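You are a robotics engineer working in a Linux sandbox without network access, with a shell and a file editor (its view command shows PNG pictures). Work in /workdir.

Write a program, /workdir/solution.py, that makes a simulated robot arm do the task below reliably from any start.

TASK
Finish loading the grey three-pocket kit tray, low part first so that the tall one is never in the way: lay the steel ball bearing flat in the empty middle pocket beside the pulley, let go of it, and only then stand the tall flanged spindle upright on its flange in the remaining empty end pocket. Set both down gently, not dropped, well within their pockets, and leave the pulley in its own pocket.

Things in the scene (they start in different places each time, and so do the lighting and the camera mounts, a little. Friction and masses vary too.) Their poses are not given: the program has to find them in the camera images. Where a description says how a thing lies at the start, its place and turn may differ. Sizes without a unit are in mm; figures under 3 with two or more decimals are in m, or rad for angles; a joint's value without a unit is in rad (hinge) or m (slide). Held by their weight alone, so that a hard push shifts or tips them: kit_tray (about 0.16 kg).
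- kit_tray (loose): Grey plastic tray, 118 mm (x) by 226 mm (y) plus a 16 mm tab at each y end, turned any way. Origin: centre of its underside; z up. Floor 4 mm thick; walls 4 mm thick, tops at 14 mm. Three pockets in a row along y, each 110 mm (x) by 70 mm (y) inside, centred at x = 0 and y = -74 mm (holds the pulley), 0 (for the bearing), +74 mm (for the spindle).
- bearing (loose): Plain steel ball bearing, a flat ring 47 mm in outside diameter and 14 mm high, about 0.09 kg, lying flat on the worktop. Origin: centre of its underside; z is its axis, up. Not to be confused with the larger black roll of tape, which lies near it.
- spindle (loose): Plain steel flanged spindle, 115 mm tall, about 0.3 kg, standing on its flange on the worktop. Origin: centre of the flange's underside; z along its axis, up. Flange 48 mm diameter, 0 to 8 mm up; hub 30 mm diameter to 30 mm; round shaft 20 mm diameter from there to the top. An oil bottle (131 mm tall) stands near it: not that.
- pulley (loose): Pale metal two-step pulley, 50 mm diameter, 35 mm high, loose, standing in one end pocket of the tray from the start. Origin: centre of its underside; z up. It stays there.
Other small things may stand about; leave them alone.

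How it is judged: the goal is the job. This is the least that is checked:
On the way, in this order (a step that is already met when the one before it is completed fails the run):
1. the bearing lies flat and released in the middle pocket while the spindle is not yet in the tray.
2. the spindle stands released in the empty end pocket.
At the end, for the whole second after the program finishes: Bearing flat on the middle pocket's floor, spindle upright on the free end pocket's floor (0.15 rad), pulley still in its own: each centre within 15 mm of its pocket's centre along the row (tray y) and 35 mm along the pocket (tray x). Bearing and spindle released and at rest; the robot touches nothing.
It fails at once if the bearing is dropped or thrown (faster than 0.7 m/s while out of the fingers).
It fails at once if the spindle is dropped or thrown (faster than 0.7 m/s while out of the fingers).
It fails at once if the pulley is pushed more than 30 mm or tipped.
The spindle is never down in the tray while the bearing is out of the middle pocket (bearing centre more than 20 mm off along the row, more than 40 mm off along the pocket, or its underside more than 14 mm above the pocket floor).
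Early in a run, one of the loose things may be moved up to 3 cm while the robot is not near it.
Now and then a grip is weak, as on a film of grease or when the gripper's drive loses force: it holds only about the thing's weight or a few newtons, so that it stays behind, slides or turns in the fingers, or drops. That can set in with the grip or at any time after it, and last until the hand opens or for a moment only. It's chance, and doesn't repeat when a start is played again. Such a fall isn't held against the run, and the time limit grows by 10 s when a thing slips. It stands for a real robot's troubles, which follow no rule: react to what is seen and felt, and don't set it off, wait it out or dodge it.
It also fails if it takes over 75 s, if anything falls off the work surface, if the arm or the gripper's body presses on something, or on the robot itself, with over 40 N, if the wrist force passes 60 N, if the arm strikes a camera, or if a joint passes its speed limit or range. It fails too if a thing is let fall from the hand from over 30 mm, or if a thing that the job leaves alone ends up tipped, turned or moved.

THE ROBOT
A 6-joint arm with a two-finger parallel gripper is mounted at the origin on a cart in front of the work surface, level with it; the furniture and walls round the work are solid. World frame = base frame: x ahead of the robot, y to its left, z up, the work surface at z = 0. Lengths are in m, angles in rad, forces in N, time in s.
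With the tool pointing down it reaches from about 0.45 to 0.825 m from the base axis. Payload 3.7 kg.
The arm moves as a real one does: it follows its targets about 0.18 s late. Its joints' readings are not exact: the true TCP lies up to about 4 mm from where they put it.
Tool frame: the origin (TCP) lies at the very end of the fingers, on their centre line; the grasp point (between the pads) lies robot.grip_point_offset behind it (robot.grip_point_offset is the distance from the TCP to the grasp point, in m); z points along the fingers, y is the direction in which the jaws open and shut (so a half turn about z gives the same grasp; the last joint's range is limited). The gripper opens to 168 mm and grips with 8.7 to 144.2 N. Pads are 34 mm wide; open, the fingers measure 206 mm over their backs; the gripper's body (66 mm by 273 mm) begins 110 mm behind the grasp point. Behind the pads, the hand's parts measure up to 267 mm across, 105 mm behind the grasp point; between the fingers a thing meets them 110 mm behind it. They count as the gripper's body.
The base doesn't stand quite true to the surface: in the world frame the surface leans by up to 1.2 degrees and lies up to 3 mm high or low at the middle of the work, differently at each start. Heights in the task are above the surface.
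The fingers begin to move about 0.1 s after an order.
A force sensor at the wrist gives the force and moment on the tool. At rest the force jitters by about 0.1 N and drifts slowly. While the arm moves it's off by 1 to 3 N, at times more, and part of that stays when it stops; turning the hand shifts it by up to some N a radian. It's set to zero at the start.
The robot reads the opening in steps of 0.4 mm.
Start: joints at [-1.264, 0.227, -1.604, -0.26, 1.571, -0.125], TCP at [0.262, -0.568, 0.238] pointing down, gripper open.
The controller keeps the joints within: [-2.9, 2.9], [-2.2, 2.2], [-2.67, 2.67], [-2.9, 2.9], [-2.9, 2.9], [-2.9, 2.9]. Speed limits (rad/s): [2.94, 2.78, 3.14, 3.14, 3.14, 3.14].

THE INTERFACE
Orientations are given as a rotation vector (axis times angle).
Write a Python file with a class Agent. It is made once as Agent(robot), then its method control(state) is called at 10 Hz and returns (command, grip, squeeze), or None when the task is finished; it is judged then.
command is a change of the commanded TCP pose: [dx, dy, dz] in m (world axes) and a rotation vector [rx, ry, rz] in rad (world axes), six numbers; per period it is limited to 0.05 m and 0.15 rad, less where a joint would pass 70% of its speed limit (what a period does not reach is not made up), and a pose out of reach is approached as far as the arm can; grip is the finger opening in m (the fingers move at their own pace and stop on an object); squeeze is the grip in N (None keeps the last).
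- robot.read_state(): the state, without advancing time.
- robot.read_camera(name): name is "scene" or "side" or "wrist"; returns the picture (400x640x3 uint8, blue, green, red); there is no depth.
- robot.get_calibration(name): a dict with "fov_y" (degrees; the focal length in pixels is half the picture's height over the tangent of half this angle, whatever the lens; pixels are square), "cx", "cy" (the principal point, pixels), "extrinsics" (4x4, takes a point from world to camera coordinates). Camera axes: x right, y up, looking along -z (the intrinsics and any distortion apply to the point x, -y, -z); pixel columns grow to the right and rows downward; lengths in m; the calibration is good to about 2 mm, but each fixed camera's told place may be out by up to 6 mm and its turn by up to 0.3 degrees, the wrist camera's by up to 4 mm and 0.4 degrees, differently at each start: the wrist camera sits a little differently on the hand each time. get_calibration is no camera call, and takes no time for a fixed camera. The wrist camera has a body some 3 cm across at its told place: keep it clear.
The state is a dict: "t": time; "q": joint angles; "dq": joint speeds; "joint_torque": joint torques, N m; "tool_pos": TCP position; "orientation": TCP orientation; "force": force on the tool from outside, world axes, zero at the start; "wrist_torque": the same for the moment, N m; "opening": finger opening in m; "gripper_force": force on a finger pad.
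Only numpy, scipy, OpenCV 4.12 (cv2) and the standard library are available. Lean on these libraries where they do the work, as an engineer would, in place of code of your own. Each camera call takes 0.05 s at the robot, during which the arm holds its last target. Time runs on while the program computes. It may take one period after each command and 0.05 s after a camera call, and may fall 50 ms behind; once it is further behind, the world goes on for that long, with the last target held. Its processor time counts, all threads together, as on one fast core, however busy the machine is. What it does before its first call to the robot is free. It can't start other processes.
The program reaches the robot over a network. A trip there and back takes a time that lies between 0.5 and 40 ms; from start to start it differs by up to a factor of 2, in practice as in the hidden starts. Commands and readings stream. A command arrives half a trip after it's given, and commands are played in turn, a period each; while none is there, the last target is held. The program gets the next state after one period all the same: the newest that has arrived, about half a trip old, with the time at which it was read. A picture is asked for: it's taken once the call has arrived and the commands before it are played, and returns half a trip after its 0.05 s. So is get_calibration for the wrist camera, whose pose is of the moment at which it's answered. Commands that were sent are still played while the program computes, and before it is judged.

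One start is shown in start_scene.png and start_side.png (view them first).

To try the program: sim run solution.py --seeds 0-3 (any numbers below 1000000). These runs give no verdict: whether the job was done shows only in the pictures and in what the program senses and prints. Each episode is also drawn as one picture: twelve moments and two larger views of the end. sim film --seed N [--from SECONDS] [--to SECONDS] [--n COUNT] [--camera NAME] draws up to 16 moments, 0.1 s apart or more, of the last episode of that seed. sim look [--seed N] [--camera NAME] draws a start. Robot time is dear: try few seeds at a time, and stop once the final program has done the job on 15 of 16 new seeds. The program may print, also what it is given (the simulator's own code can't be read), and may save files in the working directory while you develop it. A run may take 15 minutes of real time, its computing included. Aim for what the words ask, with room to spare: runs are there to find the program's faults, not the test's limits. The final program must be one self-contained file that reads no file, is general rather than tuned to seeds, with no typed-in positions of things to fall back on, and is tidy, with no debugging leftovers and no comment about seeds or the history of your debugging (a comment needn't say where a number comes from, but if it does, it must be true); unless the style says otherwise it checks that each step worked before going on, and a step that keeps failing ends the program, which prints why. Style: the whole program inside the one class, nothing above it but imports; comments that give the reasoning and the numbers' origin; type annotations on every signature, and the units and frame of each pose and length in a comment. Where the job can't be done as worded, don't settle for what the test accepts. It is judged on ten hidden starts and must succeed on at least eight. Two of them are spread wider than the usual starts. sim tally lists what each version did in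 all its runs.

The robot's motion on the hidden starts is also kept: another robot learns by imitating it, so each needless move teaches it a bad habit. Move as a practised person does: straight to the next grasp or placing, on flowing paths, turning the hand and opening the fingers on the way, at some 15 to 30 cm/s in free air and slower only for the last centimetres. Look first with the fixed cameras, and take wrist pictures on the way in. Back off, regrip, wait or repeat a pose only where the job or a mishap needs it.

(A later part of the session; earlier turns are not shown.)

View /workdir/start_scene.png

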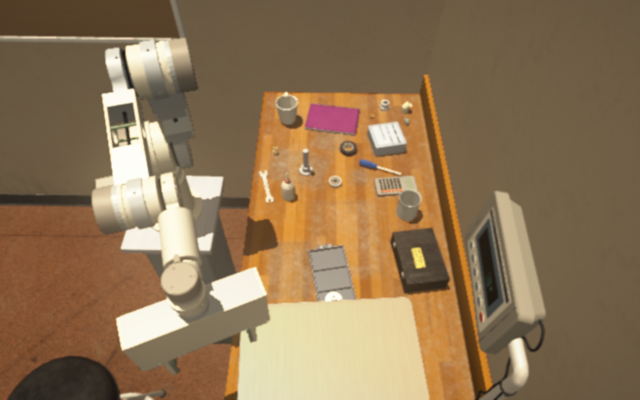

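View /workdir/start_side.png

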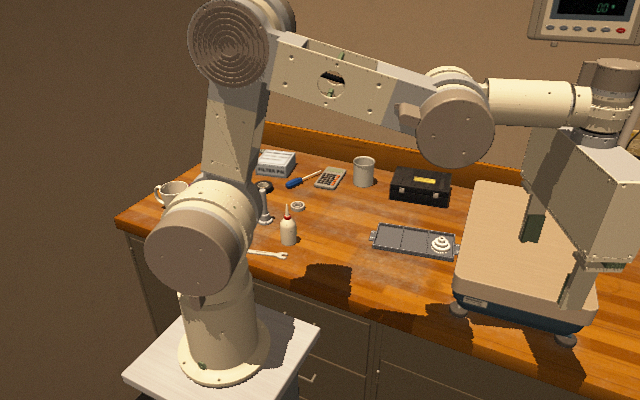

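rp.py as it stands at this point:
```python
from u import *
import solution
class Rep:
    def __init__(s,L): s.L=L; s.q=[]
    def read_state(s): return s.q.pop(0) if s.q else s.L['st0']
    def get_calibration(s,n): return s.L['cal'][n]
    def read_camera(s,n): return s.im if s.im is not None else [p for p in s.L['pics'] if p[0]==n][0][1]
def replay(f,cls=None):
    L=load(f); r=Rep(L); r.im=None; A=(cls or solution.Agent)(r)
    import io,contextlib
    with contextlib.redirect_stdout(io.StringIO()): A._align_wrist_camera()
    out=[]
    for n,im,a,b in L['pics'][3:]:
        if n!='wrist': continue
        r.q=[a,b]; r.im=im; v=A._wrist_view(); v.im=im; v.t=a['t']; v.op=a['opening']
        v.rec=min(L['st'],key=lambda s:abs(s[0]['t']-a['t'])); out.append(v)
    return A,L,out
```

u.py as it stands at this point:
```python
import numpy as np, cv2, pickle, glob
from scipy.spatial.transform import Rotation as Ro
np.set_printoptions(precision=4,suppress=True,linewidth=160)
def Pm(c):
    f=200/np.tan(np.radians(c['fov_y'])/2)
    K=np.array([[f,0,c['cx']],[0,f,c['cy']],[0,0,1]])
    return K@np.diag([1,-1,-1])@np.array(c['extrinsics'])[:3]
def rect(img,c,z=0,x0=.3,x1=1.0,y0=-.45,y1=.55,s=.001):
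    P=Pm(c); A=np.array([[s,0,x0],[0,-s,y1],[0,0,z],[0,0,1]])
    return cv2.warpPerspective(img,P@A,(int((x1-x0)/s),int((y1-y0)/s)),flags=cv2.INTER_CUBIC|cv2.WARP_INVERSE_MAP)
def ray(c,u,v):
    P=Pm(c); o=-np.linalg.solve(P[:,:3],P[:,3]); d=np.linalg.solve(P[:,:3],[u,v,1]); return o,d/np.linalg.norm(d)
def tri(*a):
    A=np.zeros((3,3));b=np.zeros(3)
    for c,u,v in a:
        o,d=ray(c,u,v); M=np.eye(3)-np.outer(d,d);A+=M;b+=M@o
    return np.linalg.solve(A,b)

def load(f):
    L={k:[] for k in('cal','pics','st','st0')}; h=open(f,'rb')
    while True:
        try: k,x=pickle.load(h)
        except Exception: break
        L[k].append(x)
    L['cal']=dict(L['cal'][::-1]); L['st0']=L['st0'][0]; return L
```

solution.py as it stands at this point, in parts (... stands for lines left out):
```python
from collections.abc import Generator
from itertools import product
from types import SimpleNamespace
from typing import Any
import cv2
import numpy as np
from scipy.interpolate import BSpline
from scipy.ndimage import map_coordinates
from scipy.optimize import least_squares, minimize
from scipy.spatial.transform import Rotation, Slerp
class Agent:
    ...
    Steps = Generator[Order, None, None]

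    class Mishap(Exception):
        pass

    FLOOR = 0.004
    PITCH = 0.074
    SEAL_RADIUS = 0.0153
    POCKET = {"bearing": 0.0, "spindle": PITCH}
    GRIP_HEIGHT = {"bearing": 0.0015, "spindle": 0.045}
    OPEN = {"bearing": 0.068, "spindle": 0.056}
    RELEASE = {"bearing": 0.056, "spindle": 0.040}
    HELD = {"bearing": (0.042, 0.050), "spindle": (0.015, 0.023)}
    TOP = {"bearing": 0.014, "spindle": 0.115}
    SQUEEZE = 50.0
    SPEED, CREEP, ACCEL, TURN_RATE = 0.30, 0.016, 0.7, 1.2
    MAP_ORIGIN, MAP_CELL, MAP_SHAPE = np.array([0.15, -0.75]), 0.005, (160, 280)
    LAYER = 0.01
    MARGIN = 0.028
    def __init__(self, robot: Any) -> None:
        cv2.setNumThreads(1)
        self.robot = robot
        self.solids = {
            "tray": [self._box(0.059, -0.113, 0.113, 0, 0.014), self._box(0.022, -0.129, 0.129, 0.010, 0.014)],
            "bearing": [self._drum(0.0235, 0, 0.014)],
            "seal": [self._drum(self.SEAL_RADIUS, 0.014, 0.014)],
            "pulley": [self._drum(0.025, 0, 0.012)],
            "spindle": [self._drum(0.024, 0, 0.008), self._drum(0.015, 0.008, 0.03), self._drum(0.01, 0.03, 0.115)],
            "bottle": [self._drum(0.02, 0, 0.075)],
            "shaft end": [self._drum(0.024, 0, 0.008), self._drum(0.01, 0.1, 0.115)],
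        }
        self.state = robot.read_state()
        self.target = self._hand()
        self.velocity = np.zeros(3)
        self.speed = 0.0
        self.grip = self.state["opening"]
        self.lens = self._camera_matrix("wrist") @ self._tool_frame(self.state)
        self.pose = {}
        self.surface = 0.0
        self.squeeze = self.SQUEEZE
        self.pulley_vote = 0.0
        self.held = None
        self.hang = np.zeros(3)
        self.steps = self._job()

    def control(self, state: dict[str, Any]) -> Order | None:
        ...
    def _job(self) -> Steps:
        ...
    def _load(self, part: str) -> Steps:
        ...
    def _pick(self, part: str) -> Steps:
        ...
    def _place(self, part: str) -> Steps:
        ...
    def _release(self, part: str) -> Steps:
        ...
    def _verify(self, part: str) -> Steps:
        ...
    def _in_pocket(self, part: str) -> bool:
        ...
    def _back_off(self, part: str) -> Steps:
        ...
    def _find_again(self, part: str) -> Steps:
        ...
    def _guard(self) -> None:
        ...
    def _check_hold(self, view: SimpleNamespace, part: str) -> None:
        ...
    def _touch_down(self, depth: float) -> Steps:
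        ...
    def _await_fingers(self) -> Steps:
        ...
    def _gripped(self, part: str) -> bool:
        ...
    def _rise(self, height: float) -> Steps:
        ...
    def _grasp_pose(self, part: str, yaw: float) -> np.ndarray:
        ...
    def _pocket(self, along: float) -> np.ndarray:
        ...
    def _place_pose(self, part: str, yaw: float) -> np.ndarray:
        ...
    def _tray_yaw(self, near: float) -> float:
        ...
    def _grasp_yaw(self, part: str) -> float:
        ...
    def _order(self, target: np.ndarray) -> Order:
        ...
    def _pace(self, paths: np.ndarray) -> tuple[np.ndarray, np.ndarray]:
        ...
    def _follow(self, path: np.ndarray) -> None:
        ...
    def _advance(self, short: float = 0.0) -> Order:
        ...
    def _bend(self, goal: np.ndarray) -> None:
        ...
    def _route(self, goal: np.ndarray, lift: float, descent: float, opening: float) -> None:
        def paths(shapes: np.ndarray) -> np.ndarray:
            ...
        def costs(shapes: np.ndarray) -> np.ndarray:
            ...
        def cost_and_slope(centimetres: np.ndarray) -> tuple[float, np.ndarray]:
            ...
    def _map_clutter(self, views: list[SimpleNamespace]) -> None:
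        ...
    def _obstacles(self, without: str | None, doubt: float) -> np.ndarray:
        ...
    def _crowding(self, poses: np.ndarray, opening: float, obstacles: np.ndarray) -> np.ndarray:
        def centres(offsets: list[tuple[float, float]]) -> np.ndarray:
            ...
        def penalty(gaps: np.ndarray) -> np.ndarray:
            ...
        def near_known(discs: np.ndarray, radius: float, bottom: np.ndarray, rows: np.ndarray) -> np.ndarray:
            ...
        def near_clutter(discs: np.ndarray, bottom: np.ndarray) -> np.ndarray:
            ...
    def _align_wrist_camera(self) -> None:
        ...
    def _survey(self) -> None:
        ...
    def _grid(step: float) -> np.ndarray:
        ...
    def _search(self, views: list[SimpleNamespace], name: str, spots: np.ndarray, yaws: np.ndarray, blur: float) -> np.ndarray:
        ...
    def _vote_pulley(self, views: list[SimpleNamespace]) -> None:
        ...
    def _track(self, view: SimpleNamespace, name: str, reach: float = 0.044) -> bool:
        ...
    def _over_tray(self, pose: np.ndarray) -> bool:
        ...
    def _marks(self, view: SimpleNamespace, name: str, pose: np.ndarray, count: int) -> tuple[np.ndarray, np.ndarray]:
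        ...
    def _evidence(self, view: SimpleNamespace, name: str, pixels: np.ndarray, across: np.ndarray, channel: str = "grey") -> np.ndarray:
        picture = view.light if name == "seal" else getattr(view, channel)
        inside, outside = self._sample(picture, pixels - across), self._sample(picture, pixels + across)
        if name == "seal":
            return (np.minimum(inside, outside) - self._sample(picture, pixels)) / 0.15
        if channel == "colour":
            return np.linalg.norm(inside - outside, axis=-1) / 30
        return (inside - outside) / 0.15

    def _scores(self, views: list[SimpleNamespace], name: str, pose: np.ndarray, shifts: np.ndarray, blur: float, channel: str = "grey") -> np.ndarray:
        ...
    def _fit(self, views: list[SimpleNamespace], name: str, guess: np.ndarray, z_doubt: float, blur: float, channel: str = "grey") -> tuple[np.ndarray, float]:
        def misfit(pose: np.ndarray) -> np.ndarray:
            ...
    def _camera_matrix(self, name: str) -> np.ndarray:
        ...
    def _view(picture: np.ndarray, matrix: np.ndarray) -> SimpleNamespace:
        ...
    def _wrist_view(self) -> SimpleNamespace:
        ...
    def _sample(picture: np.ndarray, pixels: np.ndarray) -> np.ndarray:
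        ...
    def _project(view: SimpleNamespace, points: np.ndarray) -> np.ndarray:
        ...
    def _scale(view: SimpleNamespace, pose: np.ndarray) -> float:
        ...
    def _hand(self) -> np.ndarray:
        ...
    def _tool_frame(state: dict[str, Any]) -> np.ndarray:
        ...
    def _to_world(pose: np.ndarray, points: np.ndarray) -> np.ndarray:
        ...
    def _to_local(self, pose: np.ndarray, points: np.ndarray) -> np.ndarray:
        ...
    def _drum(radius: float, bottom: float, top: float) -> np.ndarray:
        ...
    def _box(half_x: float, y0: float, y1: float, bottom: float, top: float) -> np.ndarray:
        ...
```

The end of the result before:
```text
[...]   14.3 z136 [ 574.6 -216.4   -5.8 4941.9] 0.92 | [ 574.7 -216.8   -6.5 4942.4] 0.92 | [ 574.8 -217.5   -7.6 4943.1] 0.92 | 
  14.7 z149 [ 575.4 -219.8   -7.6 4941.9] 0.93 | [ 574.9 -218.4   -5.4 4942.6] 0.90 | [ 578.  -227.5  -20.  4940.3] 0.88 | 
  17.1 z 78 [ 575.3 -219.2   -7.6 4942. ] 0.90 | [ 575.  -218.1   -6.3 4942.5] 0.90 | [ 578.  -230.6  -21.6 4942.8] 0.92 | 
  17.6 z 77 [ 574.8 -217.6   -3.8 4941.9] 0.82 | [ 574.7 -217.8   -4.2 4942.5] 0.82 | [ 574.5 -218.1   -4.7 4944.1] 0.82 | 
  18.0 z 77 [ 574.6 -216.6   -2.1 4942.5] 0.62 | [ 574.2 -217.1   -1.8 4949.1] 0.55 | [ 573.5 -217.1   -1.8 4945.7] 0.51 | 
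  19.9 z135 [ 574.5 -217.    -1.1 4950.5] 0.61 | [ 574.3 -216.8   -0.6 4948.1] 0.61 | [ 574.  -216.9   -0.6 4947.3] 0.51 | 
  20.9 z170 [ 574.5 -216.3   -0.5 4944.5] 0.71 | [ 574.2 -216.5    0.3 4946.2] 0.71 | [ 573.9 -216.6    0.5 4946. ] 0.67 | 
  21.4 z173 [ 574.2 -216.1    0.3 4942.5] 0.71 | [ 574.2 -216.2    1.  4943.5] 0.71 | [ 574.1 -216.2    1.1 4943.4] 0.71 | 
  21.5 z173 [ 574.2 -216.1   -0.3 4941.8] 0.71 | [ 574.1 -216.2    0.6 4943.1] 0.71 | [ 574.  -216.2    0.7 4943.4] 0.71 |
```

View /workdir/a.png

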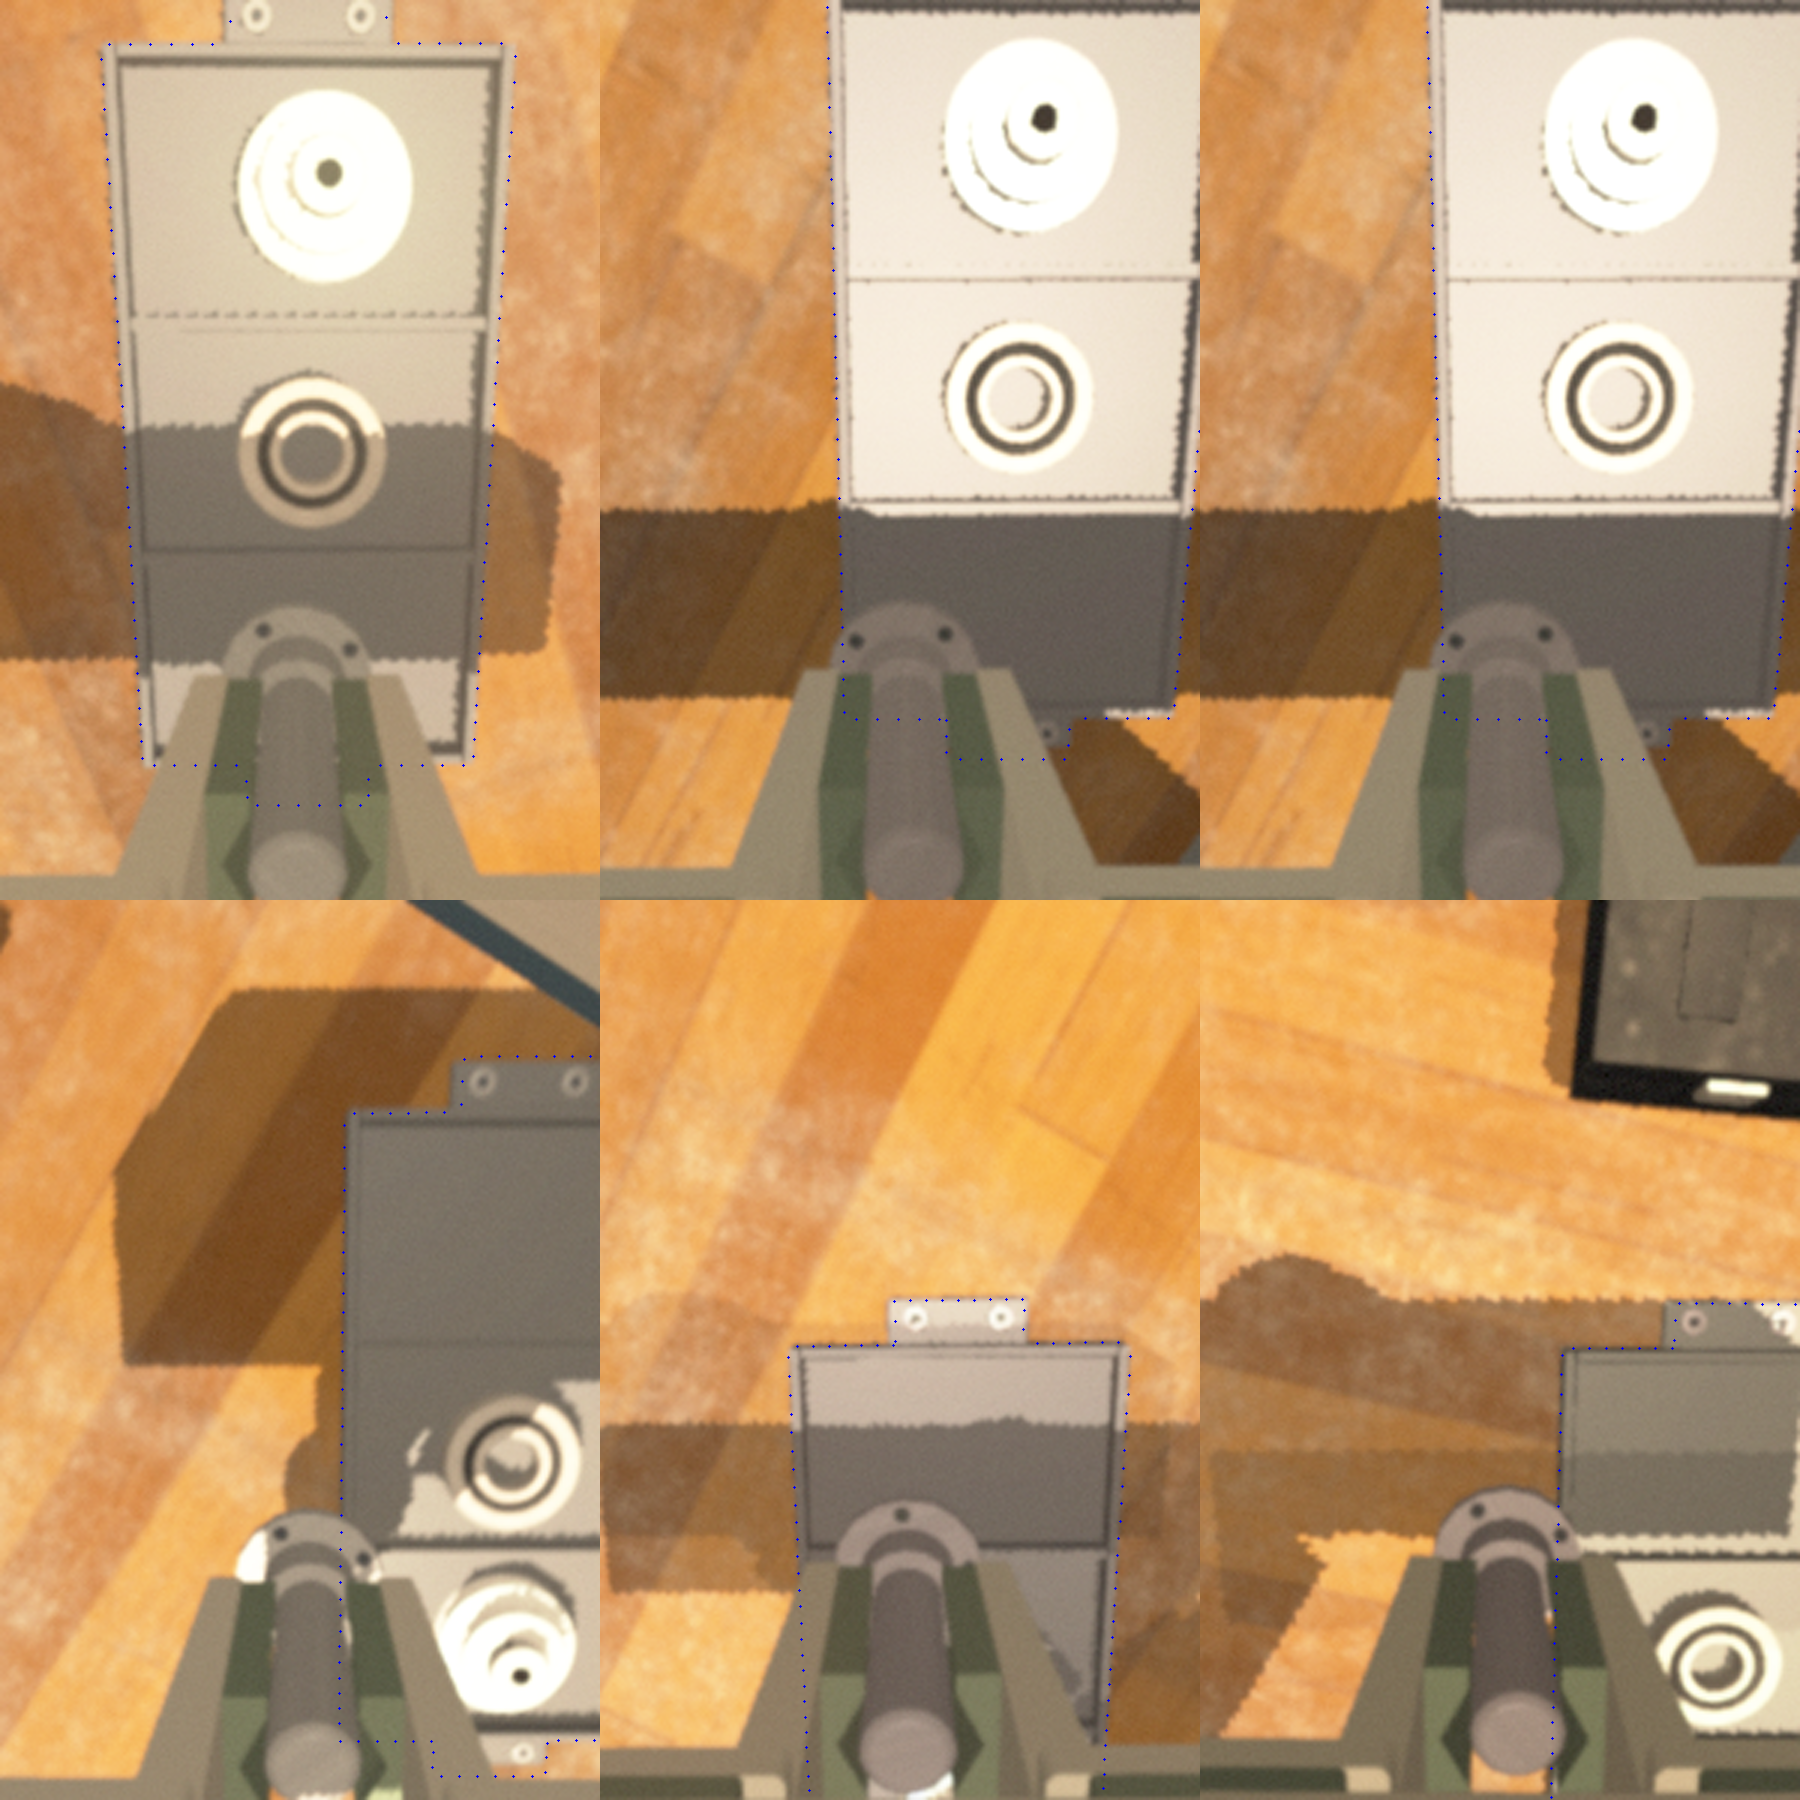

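```bash
cd /workdir; cat > t7.py <<'E'
from rp import *
np.set_printoptions(precision=1)
for f in sorted(glob.glob('L/*.pkl'))[-6:]:
    A,L,V=replay(f); o='';o2=''
    tr=L['st'][-1][5]['tray'];b=L['st'][-1][5]['bearing']
    trel=[s for i,s in enumerate(L['st']) if i and L['st'][i-1][3]=='bearing' and s[3] is None][-1][0]['t']
    tg=[s for s in L['st'] if s[3]=='bearing'][0]
    for v in V:
        if v.t>trel:
            q,m=A._fit([v],'seal',b,.03,.004)
            if m>.9 and np.hypot(*(v.hand-b)[:2])<.12: o+='%3.0f:%.1f '%(v.hand[2]*1e3,(q[2]-tr[2])*1e3-4)
        elif v.t<tg[0]['t']:
            q,m=A._fit([v],'seal',tg[5]['bearing'],.03,.004)
            if m>.9: o2+='%3.0f:%.1f '%(v.hand[2]*1e3,q[2]*1e3)
    print(o,'\n    table',o2,'| grasp z %.1f'%(tg[0]['tool_pos'][2]*1e3))
E
python3 t7.py
```

```text
  6:3.5  13:3.8  69:4.5  91:1.0  75:3.0 140:2.5 170:0.4 168:3.4 155:4.3 144:4.2 138:6.0 138:5.9 138:6.0 138:6.0 170:6.4 170:6.4  
    table 103:-2.4  | grasp z 0.6
  2:3.9   8:3.8  50:4.3  76:3.6 136:4.2 138:4.6  
    table 136:-0.2 107:-2.3  | grasp z 0.3
  6:4.7  13:5.1  60:3.4 116:6.0 111:0.7 143:6.0 144:6.3  
    table  50:4.1  | grasp z 6.4
  1:7.7   8:6.5  52:7.3 106:4.5  88:7.0 137:6.7 170:6.6 173:6.3 177:6.4 180:6.0 182:5.6  
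    table 154:-0.5  98:1.0  | grasp z 4.6
  8:4.0  16:4.4  64:3.0  98:4.0 143:4.7 169:4.9 170:5.4  
    table 102:0.3  | grasp z 3.5
  2:1.1  10:0.8  65:4.4 136:3.1  77:3.6 135:3.1 170:2.4 173:2.3 173:2.1  
    table 206:3.1 190:-0.5 144:1.9  89:0.8  | grasp z 4.2
```

```bash
cd /workdir; python3 - <<'E'
s=open('solution.py').read()
s=s.replace("SEAL_RADIUS = 0.0153","SEAL_RADIUS = 0.0154")
s=s.replace("self._box(0.059, -0.113, 0.113, 0, 0.014), self._box(0.022, -0.129, 0.129, 0.010, 0.014)","self._box(0.059, -0.113, 0.113, 0, 0.012), self._box(0.025, -0.129, 0.129, 0.006, 0.009)")
s=s.replace('''"shaft end": [self._drum(0.024, 0, 0.008), self._drum(0.01, 0.1, 0.115)],''','''"spindle tops": [self._drum(0.024, 0.008, 0.008), self._drum(0.01, 0.03, 0.115)],''')
s=s.replace('''        if channel == "colour":
            return np.linalg.norm(inside - outside, axis=-1) / 30
''','''        if channel == "colour":
            along = across[..., ::-1] * np.float32([1, -1])
            sideways = self._sample(picture, pixels - along) - self._sample(picture, pixels + along)
            return (np.linalg.norm(inside - outside, axis=-1) - np.linalg.norm(sideways, axis=-1)) / np.linalg.norm(inside + outside, axis=-1) / 0.04
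''')
open('solution.py','w').write(s)
E
cat > t8.py <<'E'
from rp import *
np.set_printoptions(precision=1)
for f in sorted(glob.glob('L/*.pkl'))[-6:]:
    A,L,V=replay(f); print(f)
    i=[i for i,s in enumerate(L['st']) if i and L['st'][i-1][3]=='spindle' and s[3] is None][0]; rel=L['st'][i]; sp=rel[5]['spindle']
    print(' rel',rel[0]['q']*100,(rel[0]['tool_pos']-rel[1][:3])*1e3,Ro.from_rotvec(rel[0]['orientation']).as_matrix()[:,2]*1e3)
    ms=[]
    for v in V:
        if np.hypot(*(v.hand-v.rec[5]['tray'])[:2])<.12: ms.append(A._fit([v],'tray',v.rec[5]['tray'],.01,.005)[1])
        if v.t>rel[0]['t'] and v.t<rel[0]['t']+3:
            sh=np.mgrid[-.04:.04:.001,-.04:.04:.001].reshape(2,-1).T
            S=A._scores([v],'spindle tops',sp,sh,.002,'colour'); p=sp.copy();p[:2]+=sh[S.argmax()]
            q,m=A._fit([v],'spindle tops',p,.0003,.003,'colour')
            print('  placed %.2f/%.2f'%(S.max(),S[np.hypot(*(sh-sh[S.argmax()]).T)>.008].max()),(q-sp)*1e3,round(m,2))
        if v.rec[3]=='spindle':
            p=np.append(A._to_world(v.hand,v.rec[4]),0)
            z=np.arange(.115,.045,-.004); pts=A._to_world(v.hand,v.rec[4]+np.c_[-.007+0*z,0*z,z])
            px=A._project(v,pts); g=A._sample(v.colour,px); print('  held',(g[:,0]/g[:,2]*100).round().astype(int),px[0].round())
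    print(' tray match',np.mean(ms))
E
python3 t8.py
```

```text
L/1799224113585.pkl
 rel [ -42.4   41.5 -205.6  -90.3  157.1 -167.3] [ 1.3 -0.4  0. ] [    2.8    -0.7 -1000. ]
  held [77 78 78 78 78 78 79 78 79 78 79 78 78 78 78 78 78 78] [317. 303.]
  held [78 78 78 77 77 78 79 77 79 78 78 78 78 78 78 77 78 77] [318. 303.]
  held [79 77 78 78 78 78 79 78 79 79 78 78 77 78 78 78 78 78] [318. 303.]
  held [76 78 78 77 78 78 79 78 79 78 78 78 78 77 78 78 78 78] [318. 303.]
  held [75 78 78 78 78 78 79 77 79 79 79 78 78 78 78 78 79 78] [318. 303.]
  placed 0.65/0.57 [ 0.9  0.6 -0.  45.5] 0.61
  placed 0.78/0.56 [  0.9   0.8  -0.  638.6] 0.62
  placed 0.64/0.58 [ 0.3  0.1 -0.  66.6] 0.65
  placed 0.68/0.50 [ 1.   0.7 -0.  -9.6] 0.58
 tray match 0.8588959664279218
L/1799224113594.pkl
 rel [ -32.3   -2.2 -267.2 -107.4  156.9   73.2] [ 7.7 -1.6 -0.3] [   -5.2     0.3 -1000. ]
  held [63 80 81 81 81 80 82 82 81 80 81 81 81 81 81 81 81 81] [323. 303.]
  held [67 81 81 81 81 81 81 81 81 80 80 81 81 81 81 81 81 80] [323. 303.]
  held [69 80 81 80 81 81 81 81 81 81 80 81 80 81 81 81 81 80] [323. 303.]
  held [65 80 81 81 80 81 82 81 81 81 81 81 81 81 80 80 80 81] [322. 303.]
  placed 0.84/0.51 [ -1.8   0.4  -0.  -27.9] 0.65
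  placed 0.91/0.51 [-2.   0.6 -0.  55.7] 0.62
 tray match 0.8413637524383075
L/1799224113596.pkl
 rel [ -44.9   37.4 -211.1  -92.2  157.   102.1] [ 2.6 -1.  -1.3] [    5.8    -3.3 -1000. ]
  held [56 84 84 84 85 85 84 85 84 86 85 85 85 85 85 84 84 84] [325. 306.]
  held [57 55 82 84 84 85 84 85 85 85 85 84 85 85 85 85 85 84] [324. 307.]
  held [56 52 82 84 84 84 85 85 86 85 84 84 85 84 84 85 85 85] [323. 306.]
  held [94 96 84 84 84 84 85 85 85 84 84 86 85 84 85 85 85 84] [324. 306.]
  placed 0.63/0.53 [ -1.8   3.5  -0.  369.6] 0.7
  placed 0.52/0.51 [ -1.8   3.   -0.  -12.1] 0.55
 tray match 0.8518675267489716
L/1799224113644.pkl
 rel [ -64.7   64.6 -166.3  -74.3  157.1   34.3] [ 2.1 -0.9  0. ] [    4.2    -3.1 -1000. ]
  held [53 72 89 80 80 80 80 80 80 80 81 82 81 81 80 82 80 80] [325. 306.]
  held [43 73 83 80 79 80 80 80 80 80 81 80 81 81 81 81 81 81] [324. 306.]
  held [51 72 82 80 79 80 80 80 80 80 81 81 81 81 81 81 81 81] [324. 306.]
  held [44 72 82 80 80 80 80 80 81 80 81 81 81 81 82 80 81 80] [324. 306.]
  held [99 84 80 80 79 80 80 79 80 80 81 81 80 81 80 81 81 81] [324. 306.]
  placed 0.71/0.56 [ 33.7  -1.1  -0.  -28.4] 0.31
  placed 0.84/0.75 [  -0.1   -2.5   -0.  -272.3] 0.42
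  placed 0.84/0.72 [-0.1 -2.5 -0.  -3.9] 0.41
 tray match 0.5885987794112025
L/1799224164720.pkl
 rel [ -41.7   43.3 -200.8  -87.3  157.1   64.2] [ 1.5  0.1 -0. ] [    2.9    -0.8 -1000. ]
  held [60 82 81 81 80 81 81 82 81 81 82 81 81 80 82 81 80 80] [324. 298.]
  held [53 81 81 81 81 80 81 82 81 80 79 81 81 80 81 81 80 79] [323. 298.]
  held [62 81 81 81 81 81 81 82 81 80 81 80 80 79 80 80 80 80] [323. 298.]
  held [54 81 81 81 81 81 81 82 81 80 80 81 81 80 81 81 80 80] [323. 298.]
  held [94 81 81 81 81 81 81 82 81 81 81 81 81 81 81 81 81 81] [323. 298.]
  placed 0.61/0.47 [-1.3  1.3 -0.  40.4] 0.65
  placed 0.73/0.57 [-1.   1.3 -0.  -2.8] 0.79
  placed 0.73/0.56 [ -1.    1.2  -0.  -18.6] 0.73
 tray match 0.8084581407817896
L/1799224166925.pkl
 rel [ -41.6   65.3 -165.7  -74.5  157.1  -64.6] [ 2.4 -1.5 -1.3] [    5.3    -2.4 -1000. ]
  held [47 34 74 77 77 77 77 77 78 78 77 79 79 79 78 79 80 79] [324. 297.]
  held [37 37 77 78 77 77 77 77 79 77 77 79 78 79 79 78 79 79] [325. 296.]
  held [47 46 77 77 77 78 78 78 78 77 78 79 79 79 79 78 78 79] [324. 297.]
  held [75 79 77 77 78 77 77 77 78 78 78 79 79 79 79 79 79 80] [324. 297.]
  placed 0.65/0.60 [ -7.6 -32.9   0.   18.8] 0.4
  placed 0.55/0.52 [-1.7  0.5 -0.   7.7] 0.52
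  placed 0.60/0.57 [ -3.3 -33.1  -0.   47.7] 0.37
  placed 0.62/0.58 [ -2.5 -32.5  -0.   90.4] 0.3
 tray match 0.7939429285610295
```

```bash
cd /workdir; cat > t9.py <<'E'
from u import *
from scipy.optimize import least_squares,fsolve
Q=[];P=[];Z=[]
for f in glob.glob('L/*.pkl'):
    for s in load(f)['st']: Q.append(s[0]['q']);P.append(s[0]['tool_pos']);Z.append(Ro.from_rotvec(s[0]['orientation']).as_matrix()[:,2])
Q=np.array(Q);P=np.array(P);Z=np.array(Z)
r=P[:,0]*np.cos(Q[:,0])+P[:,1]*np.sin(Q[:,0]); lat=-P[:,0]*np.sin(Q[:,0])+P[:,1]*np.cos(Q[:,0]); print('lat',lat.mean(),lat.std())
zr=Z[:,0]*np.cos(Q[:,0])+Z[:,1]*np.sin(Q[:,0])
print(np.linalg.lstsq(np.c_[Q[:,1:4],Q[:,0]*0+1],zr,rcond=None)[0])
a=Q[:,1];b=Q[:,1]-Q[:,2]
A=np.c_[np.sin(a),np.cos(a),np.sin(b),np.cos(b),a*0+1,zr]
for y in(r,P[:,2]):
    c=np.linalg.lstsq(A,y,rcond=None)[0];print(c,np.std(A@c-y))
print(np.hypot(*P[:,:2].T).min(),Q.min(0),Q.max(0))
E
python3 t9.py
```

```text
lat 0.07798932591710701 0.0001206729143788875
[-1.      1.     -1.      1.5708]
[0.3346 0.     0.3257 0.     0.2302 0.3136] 2.0108952835027746e-06
[-0.      0.3346  0.      0.3257 -0.0038  0.2299] 2.7444842666916744e-06
0.3789084222443041 [-1.2641 -0.4117 -2.6722 -1.3146  1.5695 -2.1001] [ 0.4275  0.6529 -1.5018 -0.1297  1.5718  2.0152]
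```

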